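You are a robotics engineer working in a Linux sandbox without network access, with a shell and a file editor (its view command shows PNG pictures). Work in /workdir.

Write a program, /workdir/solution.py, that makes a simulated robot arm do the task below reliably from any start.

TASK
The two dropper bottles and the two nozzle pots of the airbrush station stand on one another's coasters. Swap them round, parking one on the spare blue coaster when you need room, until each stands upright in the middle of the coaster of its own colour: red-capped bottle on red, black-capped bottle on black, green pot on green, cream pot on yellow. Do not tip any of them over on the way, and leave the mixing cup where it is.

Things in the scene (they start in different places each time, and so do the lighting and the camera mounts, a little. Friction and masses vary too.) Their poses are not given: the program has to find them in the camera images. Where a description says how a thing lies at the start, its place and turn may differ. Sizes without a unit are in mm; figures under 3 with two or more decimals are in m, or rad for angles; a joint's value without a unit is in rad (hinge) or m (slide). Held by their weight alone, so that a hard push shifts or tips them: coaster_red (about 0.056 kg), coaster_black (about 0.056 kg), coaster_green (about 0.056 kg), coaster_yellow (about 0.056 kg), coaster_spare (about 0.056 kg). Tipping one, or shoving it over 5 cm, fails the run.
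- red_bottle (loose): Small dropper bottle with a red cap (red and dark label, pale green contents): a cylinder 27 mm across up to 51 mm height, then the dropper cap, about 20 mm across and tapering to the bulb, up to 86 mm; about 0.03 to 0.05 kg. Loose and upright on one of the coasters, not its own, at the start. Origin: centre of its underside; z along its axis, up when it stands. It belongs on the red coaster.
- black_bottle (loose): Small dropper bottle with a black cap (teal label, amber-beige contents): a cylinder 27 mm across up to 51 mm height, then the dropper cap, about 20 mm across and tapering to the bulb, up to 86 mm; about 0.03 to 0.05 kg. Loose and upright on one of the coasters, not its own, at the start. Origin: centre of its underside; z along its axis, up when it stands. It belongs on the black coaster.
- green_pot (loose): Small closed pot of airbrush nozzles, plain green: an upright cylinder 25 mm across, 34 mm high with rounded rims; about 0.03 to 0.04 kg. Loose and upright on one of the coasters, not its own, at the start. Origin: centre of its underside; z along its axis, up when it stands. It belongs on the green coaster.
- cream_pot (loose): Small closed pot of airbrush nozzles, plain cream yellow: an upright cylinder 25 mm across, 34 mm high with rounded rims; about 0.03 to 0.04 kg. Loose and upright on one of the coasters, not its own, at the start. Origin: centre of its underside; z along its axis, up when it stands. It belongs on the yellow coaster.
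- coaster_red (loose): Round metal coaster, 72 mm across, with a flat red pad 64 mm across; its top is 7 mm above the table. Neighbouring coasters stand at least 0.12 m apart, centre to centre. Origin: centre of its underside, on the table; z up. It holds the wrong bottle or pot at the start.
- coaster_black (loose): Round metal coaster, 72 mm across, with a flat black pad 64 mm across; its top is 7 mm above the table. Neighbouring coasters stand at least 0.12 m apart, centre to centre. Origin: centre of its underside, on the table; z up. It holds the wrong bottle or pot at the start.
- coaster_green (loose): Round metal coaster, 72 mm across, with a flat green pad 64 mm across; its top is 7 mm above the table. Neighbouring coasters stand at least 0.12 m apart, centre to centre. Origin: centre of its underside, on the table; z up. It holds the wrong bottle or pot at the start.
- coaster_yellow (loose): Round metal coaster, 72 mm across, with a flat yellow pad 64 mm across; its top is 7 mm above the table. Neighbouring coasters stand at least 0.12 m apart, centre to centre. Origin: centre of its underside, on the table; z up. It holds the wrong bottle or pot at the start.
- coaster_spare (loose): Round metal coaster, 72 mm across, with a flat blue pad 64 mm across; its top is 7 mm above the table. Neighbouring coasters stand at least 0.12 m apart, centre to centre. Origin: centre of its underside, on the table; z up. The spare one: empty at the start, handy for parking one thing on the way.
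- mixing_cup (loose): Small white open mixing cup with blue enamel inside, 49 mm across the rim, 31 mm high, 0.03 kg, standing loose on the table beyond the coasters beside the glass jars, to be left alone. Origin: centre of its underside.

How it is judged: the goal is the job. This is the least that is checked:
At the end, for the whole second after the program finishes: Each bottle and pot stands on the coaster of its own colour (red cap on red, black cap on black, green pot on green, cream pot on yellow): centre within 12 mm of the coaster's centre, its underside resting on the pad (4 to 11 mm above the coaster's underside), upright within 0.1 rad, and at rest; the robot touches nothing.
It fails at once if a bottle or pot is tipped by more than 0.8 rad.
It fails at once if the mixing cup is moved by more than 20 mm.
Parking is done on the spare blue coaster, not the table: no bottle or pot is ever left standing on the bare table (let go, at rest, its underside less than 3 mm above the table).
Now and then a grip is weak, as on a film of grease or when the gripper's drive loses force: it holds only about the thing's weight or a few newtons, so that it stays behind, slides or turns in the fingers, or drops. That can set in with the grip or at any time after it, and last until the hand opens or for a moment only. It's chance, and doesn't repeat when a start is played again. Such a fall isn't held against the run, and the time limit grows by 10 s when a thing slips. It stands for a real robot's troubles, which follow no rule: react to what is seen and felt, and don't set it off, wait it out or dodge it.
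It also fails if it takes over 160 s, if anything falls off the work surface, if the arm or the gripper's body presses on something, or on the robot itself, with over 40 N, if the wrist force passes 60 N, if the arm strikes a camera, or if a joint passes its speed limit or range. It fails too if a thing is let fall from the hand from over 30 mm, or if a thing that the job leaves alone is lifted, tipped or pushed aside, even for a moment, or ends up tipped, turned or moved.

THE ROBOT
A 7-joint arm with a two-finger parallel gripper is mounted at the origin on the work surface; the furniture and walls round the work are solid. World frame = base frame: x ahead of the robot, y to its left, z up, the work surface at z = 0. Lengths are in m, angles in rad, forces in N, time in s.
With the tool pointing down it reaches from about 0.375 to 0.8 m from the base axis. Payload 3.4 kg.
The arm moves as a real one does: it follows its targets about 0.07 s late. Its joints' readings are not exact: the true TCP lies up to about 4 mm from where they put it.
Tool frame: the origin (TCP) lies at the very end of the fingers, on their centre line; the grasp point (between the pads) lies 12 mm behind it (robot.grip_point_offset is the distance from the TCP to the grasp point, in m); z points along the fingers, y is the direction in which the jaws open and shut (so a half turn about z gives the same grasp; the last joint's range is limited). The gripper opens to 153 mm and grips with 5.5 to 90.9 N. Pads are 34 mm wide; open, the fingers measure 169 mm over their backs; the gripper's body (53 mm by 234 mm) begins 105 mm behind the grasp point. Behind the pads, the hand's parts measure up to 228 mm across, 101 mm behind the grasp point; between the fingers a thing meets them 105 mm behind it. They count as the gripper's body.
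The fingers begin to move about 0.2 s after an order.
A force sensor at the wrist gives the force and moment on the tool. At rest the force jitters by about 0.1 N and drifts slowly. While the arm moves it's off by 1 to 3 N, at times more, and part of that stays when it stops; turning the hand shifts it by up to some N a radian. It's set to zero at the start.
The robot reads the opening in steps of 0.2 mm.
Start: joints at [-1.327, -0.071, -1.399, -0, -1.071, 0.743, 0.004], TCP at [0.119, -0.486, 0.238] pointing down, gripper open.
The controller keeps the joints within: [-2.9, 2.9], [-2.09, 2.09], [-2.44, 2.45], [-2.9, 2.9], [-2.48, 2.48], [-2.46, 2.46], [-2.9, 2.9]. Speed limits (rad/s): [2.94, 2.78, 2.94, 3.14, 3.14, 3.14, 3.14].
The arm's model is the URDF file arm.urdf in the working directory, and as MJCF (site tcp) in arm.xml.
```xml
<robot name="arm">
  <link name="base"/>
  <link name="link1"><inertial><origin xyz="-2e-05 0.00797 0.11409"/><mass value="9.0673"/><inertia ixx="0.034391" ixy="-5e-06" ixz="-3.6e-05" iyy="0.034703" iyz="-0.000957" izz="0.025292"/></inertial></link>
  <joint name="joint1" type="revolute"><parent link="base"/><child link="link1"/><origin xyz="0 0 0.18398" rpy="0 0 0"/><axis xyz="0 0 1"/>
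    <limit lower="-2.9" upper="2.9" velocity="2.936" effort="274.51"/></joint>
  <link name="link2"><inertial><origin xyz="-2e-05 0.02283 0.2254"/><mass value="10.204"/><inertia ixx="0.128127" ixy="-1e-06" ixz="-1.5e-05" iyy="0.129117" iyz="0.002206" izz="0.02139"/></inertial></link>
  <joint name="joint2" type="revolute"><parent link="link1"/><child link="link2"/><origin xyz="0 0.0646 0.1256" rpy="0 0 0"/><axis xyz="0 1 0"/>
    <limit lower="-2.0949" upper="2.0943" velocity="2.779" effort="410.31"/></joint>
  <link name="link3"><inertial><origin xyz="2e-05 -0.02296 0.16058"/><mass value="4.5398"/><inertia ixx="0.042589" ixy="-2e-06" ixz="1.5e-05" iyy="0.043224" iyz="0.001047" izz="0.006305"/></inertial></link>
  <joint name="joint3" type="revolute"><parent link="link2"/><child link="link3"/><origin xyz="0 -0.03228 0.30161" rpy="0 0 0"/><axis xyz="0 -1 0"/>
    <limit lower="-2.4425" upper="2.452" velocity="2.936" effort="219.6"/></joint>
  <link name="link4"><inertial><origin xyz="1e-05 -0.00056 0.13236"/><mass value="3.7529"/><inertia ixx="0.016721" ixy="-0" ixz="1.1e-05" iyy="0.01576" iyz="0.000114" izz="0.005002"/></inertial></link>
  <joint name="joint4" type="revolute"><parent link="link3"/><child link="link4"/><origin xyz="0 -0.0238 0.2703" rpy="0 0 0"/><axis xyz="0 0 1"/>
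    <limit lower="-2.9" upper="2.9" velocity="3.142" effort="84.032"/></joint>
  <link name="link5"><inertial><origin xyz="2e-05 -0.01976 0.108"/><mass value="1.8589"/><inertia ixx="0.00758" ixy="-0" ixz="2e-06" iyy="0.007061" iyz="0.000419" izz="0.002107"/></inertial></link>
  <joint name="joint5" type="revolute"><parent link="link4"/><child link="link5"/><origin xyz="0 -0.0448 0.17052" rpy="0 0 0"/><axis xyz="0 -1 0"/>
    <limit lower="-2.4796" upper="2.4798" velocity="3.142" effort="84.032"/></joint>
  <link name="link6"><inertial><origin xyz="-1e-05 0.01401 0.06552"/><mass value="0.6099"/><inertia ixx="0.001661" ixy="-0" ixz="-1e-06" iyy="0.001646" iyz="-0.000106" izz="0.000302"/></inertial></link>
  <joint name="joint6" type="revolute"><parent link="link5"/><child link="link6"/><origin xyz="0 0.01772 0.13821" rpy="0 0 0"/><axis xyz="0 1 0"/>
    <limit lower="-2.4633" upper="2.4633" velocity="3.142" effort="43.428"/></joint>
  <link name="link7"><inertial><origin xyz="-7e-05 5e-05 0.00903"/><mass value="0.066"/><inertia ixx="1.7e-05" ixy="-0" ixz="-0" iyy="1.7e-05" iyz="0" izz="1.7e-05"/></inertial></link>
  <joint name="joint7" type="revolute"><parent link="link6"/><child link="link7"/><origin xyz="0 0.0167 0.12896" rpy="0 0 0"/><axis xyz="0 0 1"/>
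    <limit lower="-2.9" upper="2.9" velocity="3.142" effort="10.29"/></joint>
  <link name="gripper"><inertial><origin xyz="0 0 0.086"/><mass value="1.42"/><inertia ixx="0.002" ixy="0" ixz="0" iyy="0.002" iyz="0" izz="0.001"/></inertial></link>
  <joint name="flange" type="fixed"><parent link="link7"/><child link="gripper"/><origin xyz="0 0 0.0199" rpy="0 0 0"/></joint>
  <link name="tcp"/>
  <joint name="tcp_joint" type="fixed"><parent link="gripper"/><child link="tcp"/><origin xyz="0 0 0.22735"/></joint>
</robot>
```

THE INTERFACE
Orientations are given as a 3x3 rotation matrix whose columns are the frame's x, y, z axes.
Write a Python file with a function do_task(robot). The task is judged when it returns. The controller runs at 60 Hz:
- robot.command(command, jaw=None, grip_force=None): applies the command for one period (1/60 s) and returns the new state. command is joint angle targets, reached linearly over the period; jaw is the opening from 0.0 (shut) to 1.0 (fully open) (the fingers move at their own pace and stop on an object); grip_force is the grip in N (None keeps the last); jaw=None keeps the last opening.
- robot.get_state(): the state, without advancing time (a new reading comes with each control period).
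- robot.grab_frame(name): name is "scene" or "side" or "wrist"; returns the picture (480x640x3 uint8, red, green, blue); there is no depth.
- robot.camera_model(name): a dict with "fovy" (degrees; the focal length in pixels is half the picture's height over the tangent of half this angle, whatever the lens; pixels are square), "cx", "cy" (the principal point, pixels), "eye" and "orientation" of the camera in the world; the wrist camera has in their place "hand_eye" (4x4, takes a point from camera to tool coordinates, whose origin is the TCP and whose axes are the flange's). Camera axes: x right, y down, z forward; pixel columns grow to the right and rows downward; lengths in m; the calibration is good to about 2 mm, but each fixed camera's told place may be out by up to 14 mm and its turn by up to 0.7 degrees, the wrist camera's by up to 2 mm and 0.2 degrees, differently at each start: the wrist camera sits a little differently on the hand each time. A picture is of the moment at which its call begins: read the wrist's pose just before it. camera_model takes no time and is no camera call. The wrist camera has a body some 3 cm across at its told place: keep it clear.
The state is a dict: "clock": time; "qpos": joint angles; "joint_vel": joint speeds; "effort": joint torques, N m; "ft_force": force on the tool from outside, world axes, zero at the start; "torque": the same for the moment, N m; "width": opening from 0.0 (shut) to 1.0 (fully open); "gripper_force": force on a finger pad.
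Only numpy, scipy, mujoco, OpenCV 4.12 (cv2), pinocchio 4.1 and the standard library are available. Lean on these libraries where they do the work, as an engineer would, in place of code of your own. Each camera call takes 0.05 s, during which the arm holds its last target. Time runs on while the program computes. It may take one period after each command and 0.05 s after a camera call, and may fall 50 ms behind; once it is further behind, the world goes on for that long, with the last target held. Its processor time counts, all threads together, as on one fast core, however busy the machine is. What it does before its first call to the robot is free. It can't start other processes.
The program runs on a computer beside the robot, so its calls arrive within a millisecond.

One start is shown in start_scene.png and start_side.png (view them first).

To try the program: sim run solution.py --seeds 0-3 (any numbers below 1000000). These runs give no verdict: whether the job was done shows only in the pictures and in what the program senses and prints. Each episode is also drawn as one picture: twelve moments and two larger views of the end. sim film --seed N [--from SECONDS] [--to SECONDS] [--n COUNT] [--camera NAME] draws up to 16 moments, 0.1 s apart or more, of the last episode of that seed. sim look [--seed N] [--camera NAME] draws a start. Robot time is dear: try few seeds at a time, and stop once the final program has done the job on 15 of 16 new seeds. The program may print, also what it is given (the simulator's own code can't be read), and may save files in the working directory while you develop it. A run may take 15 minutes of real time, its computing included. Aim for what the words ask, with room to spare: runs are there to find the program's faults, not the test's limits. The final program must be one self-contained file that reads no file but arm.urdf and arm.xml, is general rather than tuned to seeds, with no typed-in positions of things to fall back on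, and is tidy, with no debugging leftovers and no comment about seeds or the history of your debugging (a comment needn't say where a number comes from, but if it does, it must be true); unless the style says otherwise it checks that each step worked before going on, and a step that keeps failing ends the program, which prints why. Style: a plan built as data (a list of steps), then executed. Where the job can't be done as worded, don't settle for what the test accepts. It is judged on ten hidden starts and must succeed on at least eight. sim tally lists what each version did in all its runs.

```bash
cd /workdir; ls -la; cat arm.xml; sim --help; nproc
```

View /workdir/start_scene.png

View /workdir/start_side.png

```text
total 724
drwxr-xr-x  3 agent agent   4096 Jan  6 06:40 .
drwxr-xr-x 23 root  root    4096 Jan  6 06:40 ..
-rw-r--r--  1 agent agent   3488 Jan  1  1970 arm.urdf
-rw-r--r--  1 agent agent   2423 Jan  1  1970 arm.xml
drwxr-xr-x  2 agent agent   4096 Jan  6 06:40 pics
-rw-r--r--  1 agent agent 403025 Jan  1  1970 start_scene.png
-rw-r--r--  1 agent agent 312259 Jan  1  1970 start_side.png
<mujoco model="arm">
  <compiler angle="radian" eulerseq="XYZ"/>
  <worldbody>
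    <body name="link1" pos="0 0 0.18398" euler="0 0 0">
      <joint name="joint1" axis="0 0 1" range="-2.9 2.9" armature="11.5"/>
      <inertial pos="-2e-05 0.00797 0.11409" mass="9.0673" fullinertia="0.034391 0.034703 0.025292 -5e-06 -3.6e-05 -0.000957"/>
      <body name="link2" pos="0 0.0646 0.1256" euler="0 0 0">
        <joint name="joint2" axis="0 1 0" range="-2.0949 2.0943" armature="19.7"/>
        <inertial pos="-2e-05 0.02283 0.2254" mass="10.204" fullinertia="0.128127 0.129117 0.02139 -1e-06 -1.5e-05 0.002206"/>
        <body name="link3" pos="0 -0.03228 0.30161" euler="0 0 0">
          <joint name="joint3" axis="0 -1 0" range="-2.4425 2.452" armature="10.8"/>
          <inertial pos="2e-05 -0.02296 0.16058" mass="4.5398" fullinertia="0.042589 0.043224 0.006305 -2e-06 1.5e-05 0.001047"/>
          <body name="link4" pos="0 -0.0238 0.2703" euler="0 0 0">
            <joint name="joint4" axis="0 0 1" range="-2.9 2.9" armature="1.33"/>
            <inertial pos="1e-05 -0.00056 0.13236" mass="3.7529" fullinertia="0.016721 0.01576 0.005002 -0 1.1e-05 0.000114"/>
            <body name="link5" pos="0 -0.0448 0.17052" euler="0 0 0">
              <joint name="joint5" axis="0 -1 0" range="-2.4796 2.4798" armature="0.683"/>
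              <inertial pos="2e-05 -0.01976 0.108" mass="1.8589" fullinertia="0.00758 0.007061 0.002107 -0 2e-06 0.000419"/>
              <body name="link6" pos="0 0.01772 0.13821" euler="0 0 0">
                <joint name="joint6" axis="0 1 0" range="-2.4633 2.4633" armature="0.244"/>
                <inertial pos="-1e-05 0.01401 0.06552" mass="0.6099" fullinertia="0.001661 0.001646 0.000302 -0 -1e-06 -0.000106"/>
                <body name="link7" pos="0 0.0167 0.12896" euler="0 0 0">
                  <joint name="joint7" axis="0 0 1" range="-2.9 2.9" armature="0.0309"/>
                  <inertial pos="-7e-05 5e-05 0.00903" mass="0.066" fullinertia="1.7e-05 1.7e-05 1.7e-05 -0 -0 0"/>
                  <body name="gripper" pos="0 0 0.0199" euler="0 0 0">
                    <inertial pos="0 0 0.086" mass="1.42" diaginertia="0.002 0.002 0.001"/>
                    <site name="tcp" pos="0 0 0.22735"/>
                  </body>
                </body>
              </body>
            </body>
          </body>
        </body>
      </body>
    </body>
  </worldbody>
</mujoco>usage: sim [-h] {run,look,film,tally} ...

positional arguments:
  {run,look,film,tally}

options:
  -h, --help            show this help message and exit
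4
```

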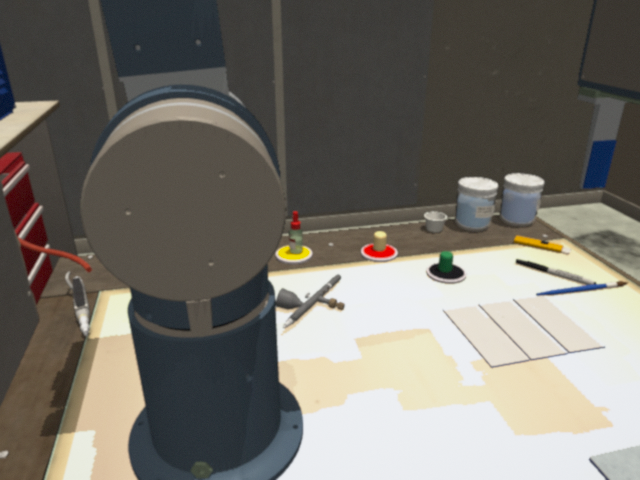

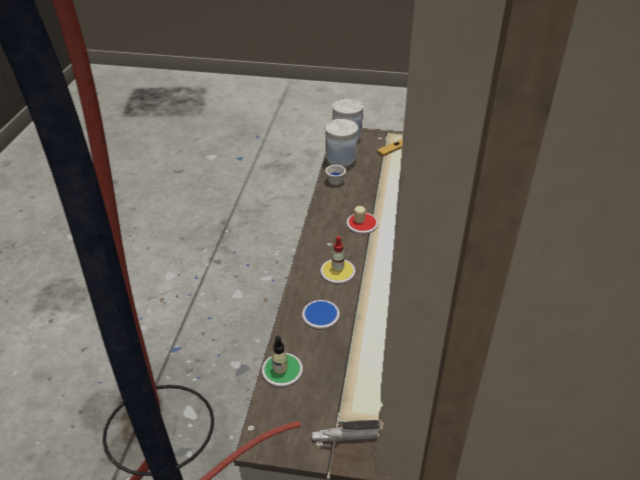

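```bash
cd /workdir; sim run --help; sim look --help; sim film --help; sim tally --help; ls pics; for s in 1 2 3; do sim look --seed $s; done; sim look --seed 0 --camera wrist; ls pics
```

```text
usage: sim run [-h] [--seeds SEEDS] [--film] program

positional arguments:
  program

options:
  -h, --help     show this help message and exit
  --seeds SEEDS
  --film
usage: sim look [-h] [--seed SEED] [--camera CAMERA]

options:
  -h, --help       show this help message and exit
  --seed SEED
  --camera CAMERA
usage: sim film [-h] [--seed SEED] [--from START] [--to STOP] [--n N]
                [--camera CAMERA]

options:
  -h, --help       show this help message and exit
  --seed SEED
  --from START
  --to STOP
  --n N
  --camera CAMERA
usage: sim tally [-h] [program]

positional arguments:
  program

options:
  -h, --help  show this help message and exit
picture: /workdir/pics/look_1.png
picture: /workdir/pics/look_2.png
picture: /workdir/pics/look_3.png
picture: /workdir/pics/look_4.png
look_1.png
look_2.png
look_3.png
look_4.png
```

View /workdir/pics/look_1.png

View /workdir/pics/look_2.png

View /workdir/pics/look_3.png

View /workdir/pics/look_4.png

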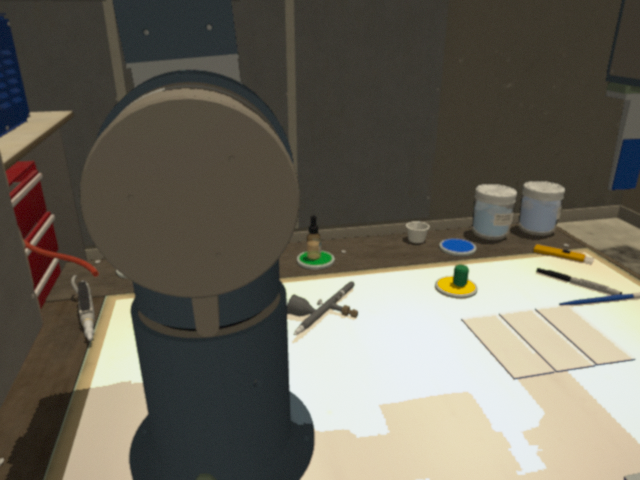

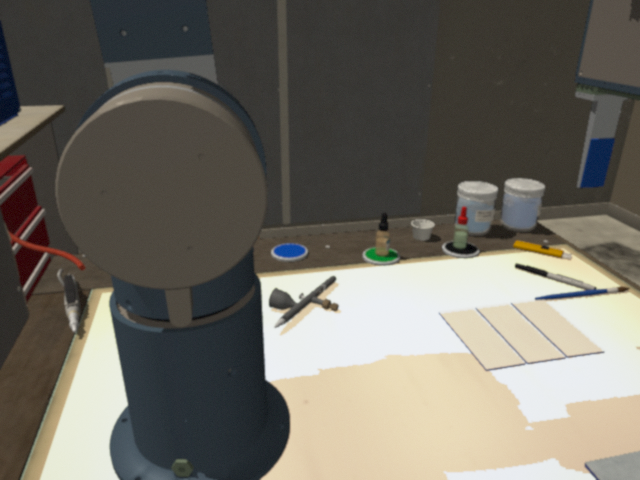

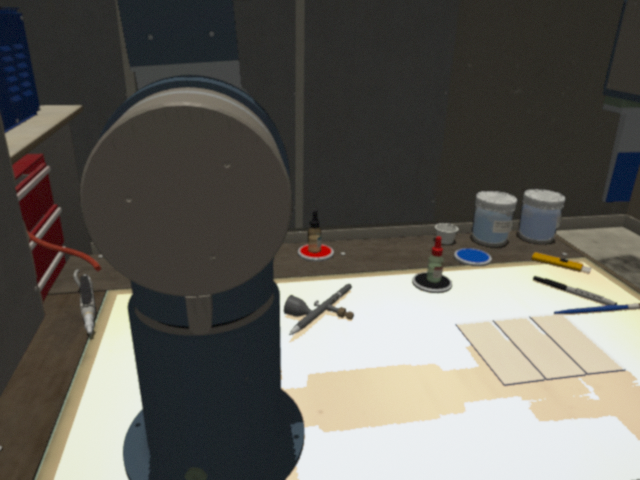

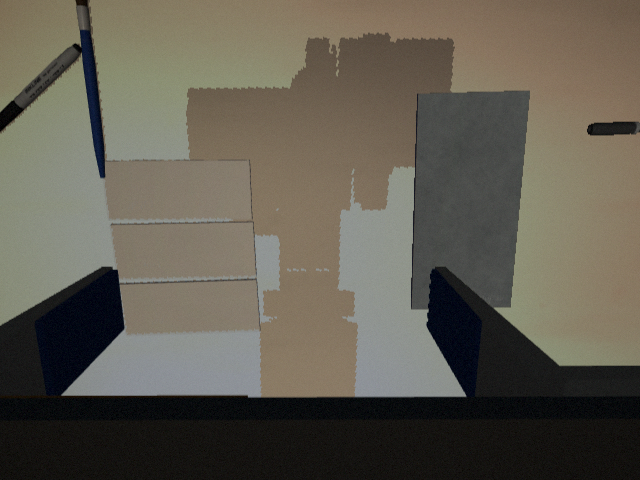

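```bash
cd /workdir; mkdir -p dev data; cat > dev/probe0.py <<'E'
import numpy as np, cv2
def do_task(robot):
    np.set_printoptions(precision=4, suppress=True)
    print(robot.get_state(), robot.grip_point_offset, [a for a in dir(robot) if not a.startswith('_')])
    for n in ('scene','side','wrist'):
        print(n, robot.camera_model(n))
        cv2.imwrite(f'data/p0_{n}.png', robot.grab_frame(n)[...,::-1])
E
sim run dev/probe0.py --seeds 0; ls data pics; for s in 1 2 3; do sim look --seed $s --camera side; done
```

```text
seed 0: ran (1.45 s)
  peaks (forces smoothed over 0.04 s; joint_speed as a share of its limit): {'wrist_N': 0.03, 'joint_speed': 0.0}
  printed:
    {'clock': 0.0, 'qpos': array([-1.3273, -0.0705, -1.3986,  0.0001, -1.0712,  0.7428,  0.0037]), 'joint_vel': array([-0.0014, -0.0006, -0.0009,  0.0002,  0.0006,  0.0023,  0.0003]), 'effort': array([ -0.0121, -37.364 ,  43.2701,  -1.8185,   3.2229,   0.0326,
             0.0118]), 'ft_force': array([0., 0., 0.]), 'torque': array([-0.0039, -0.0025, -0.0059]), 'gripper_force': 0.0, 'width': 0.9993198168737736} 0.0115 ['Unreachable', 'camera_model', 'command', 'get_state', 'grab_frame', 'grip_point_offset']
    scene {'fovy': 50.06989416363627, 'cx': 320.00774335835615, 'cy': 237.03259086500267, 'eye': array([-0.4389, -0.1553,  0.4324]), 'orientation': array([[ 0.0289, -0.4051,  0.9138],
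           [-0.999 ,  0.0195,  0.0402],
           [-0.0341, -0.9141, -0.4041]])}
    side {'fovy': 41.43465460399702, 'cx': 332.91023408909456, 'cy': 242.51868922229212, 'eye': array([0.0603, 0.8401, 0.8765]), 'orientation': array([[-0.9229, -0.2402,  0.301 ],
           [-0.3851,  0.5902, -0.7095],
           [-0.0072, -0.7707, -0.6372]])}
    wrist {'fovy': 57.19343216123243, 'cx': 314.47092302037385, 'cy': 242.0657008443745, 'hand_eye': array([[-0.0007,  0.9696,  0.2448, -0.08  ],
           [-1.    , -0.0005, -0.0011, -0.0221],
           [-0.001 , -0.2448,  0.9696, -0.2078],
           [ 0.    ,  0.    ,  0.    ,  1.    ]])}
1 run
data:
p0_scene.png
p0_side.png
p0_wrist.png

pics:
look_1.png
look_2.png
look_3.png
look_4.png
picture: /workdir/pics/look_5.png
picture: /workdir/pics/look_6.png
picture: /workdir/pics/look_7.png
```

```bash
cd /workdir; python -c "
import cv2,numpy as np
ims=[cv2.imread(f) for f in ['pics/look_5.png','pics/look_6.png','pics/look_7.png','data/p0_side.png']]
cv2.imwrite('data/m.png',np.vstack([np.hstack(ims[:2]),np.hstack(ims[2:])]))
"
```

View /workdir/data/m.png

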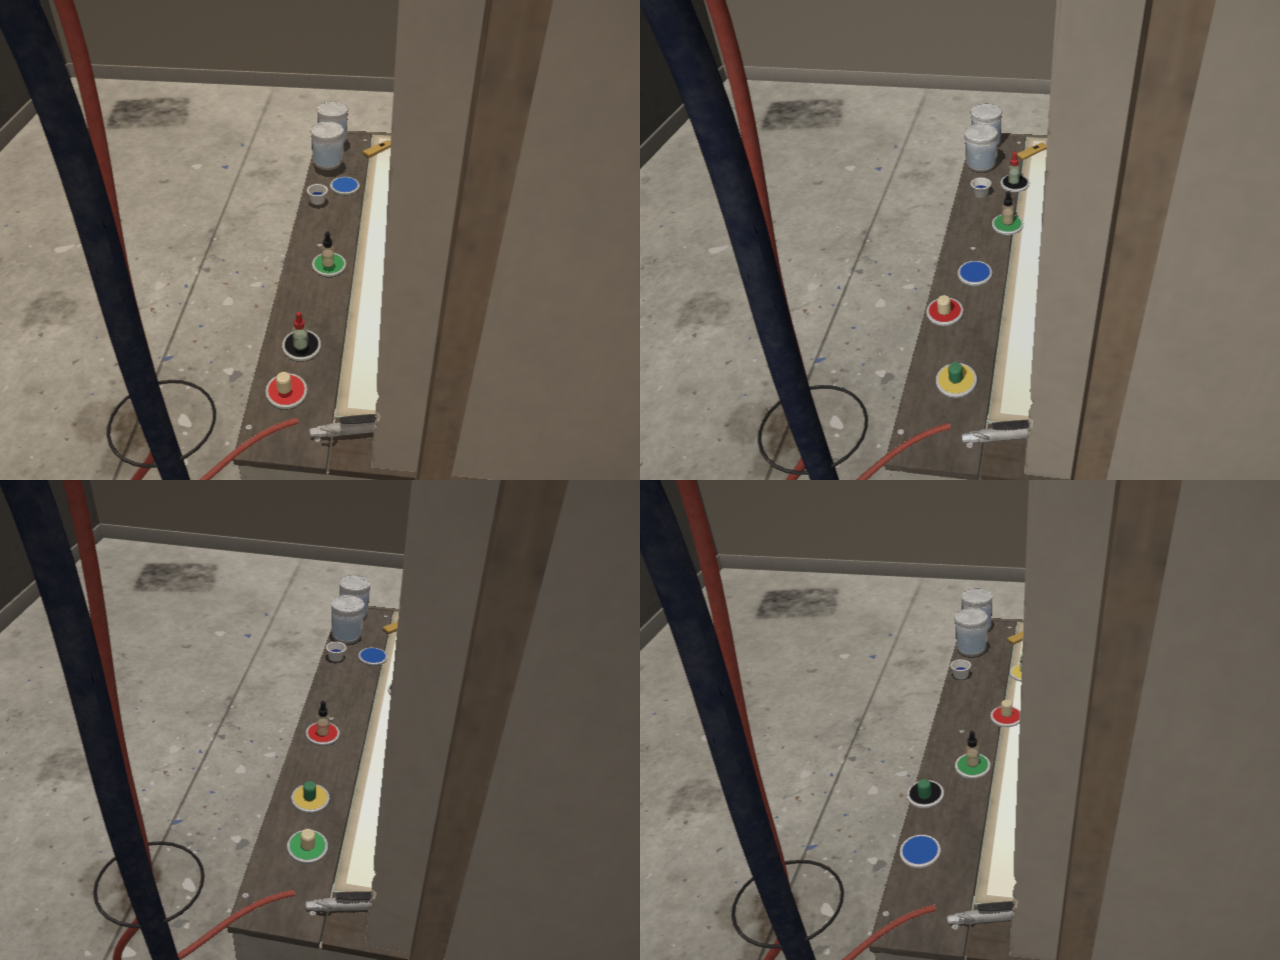

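```bash
cd /workdir; cat > dev/bp.py <<'E'
import numpy as np
np.set_printoptions(precision=3,suppress=True)
C={'scene':(50.07,320,237,[-0.4389,-0.1553,0.4324],[[0.0289,-0.4051,0.9138],[-0.999,0.0195,0.0402],[-0.0341,-0.9141,-0.4041]]),
'side':(41.43,332.9,242.5,[0.0603,0.8401,0.8765],[[-0.9229,-0.2402,0.301],[-0.3851,0.5902,-0.7095],[-0.0072,-0.7707,-0.6372]])}
def bp(n,u,v,z=0):
    fo,cx,cy,e,R=C[n];f=240/np.tan(np.radians(fo)/2);d=np.array(R)@[(u-cx)/f,(v-cy)/f,1];e=np.array(e);return e+d*(z-e[2])/d[2]
for nm,u,v in [('blue',280,370),('black',285,313),('green',332,285),('red',366,236),('yel',382,193),('cup',321,196),('jar1',331,168),('jar2',337,140),('corner',238,470),('corner2',330,137),('airbrush',315,428),('hose',250,420),('paper',345,405)]: print(nm,bp('side',u,v,0.005))
E
python dev/bp.py; python -c "
import cv2;im=cv2.imread('data/p0_scene.png');cv2.imwrite('data/m.png',cv2.resize(im,None,fx=2,fy=2,interpolation=cv2.INTER_CUBIC))"
```

View /workdir/data/m.png

```text
blue [0.423 0.225 0.005]
black [0.475 0.098 0.005]
green [ 0.422 -0.007  0.005]
red [ 0.414 -0.178  0.005]
yel [ 0.435 -0.345  0.005]
cup [ 0.565 -0.279  0.005]
jar1 [ 0.589 -0.4    0.005]
jar2 [ 0.628 -0.532  0.005]
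corner [0.397 0.419 0.005]
corner2 [ 0.651 -0.54   0.005]
airbrush [0.32  0.308 0.005]
hose [0.423 0.335 0.005]
paper [0.292 0.249 0.005]
```

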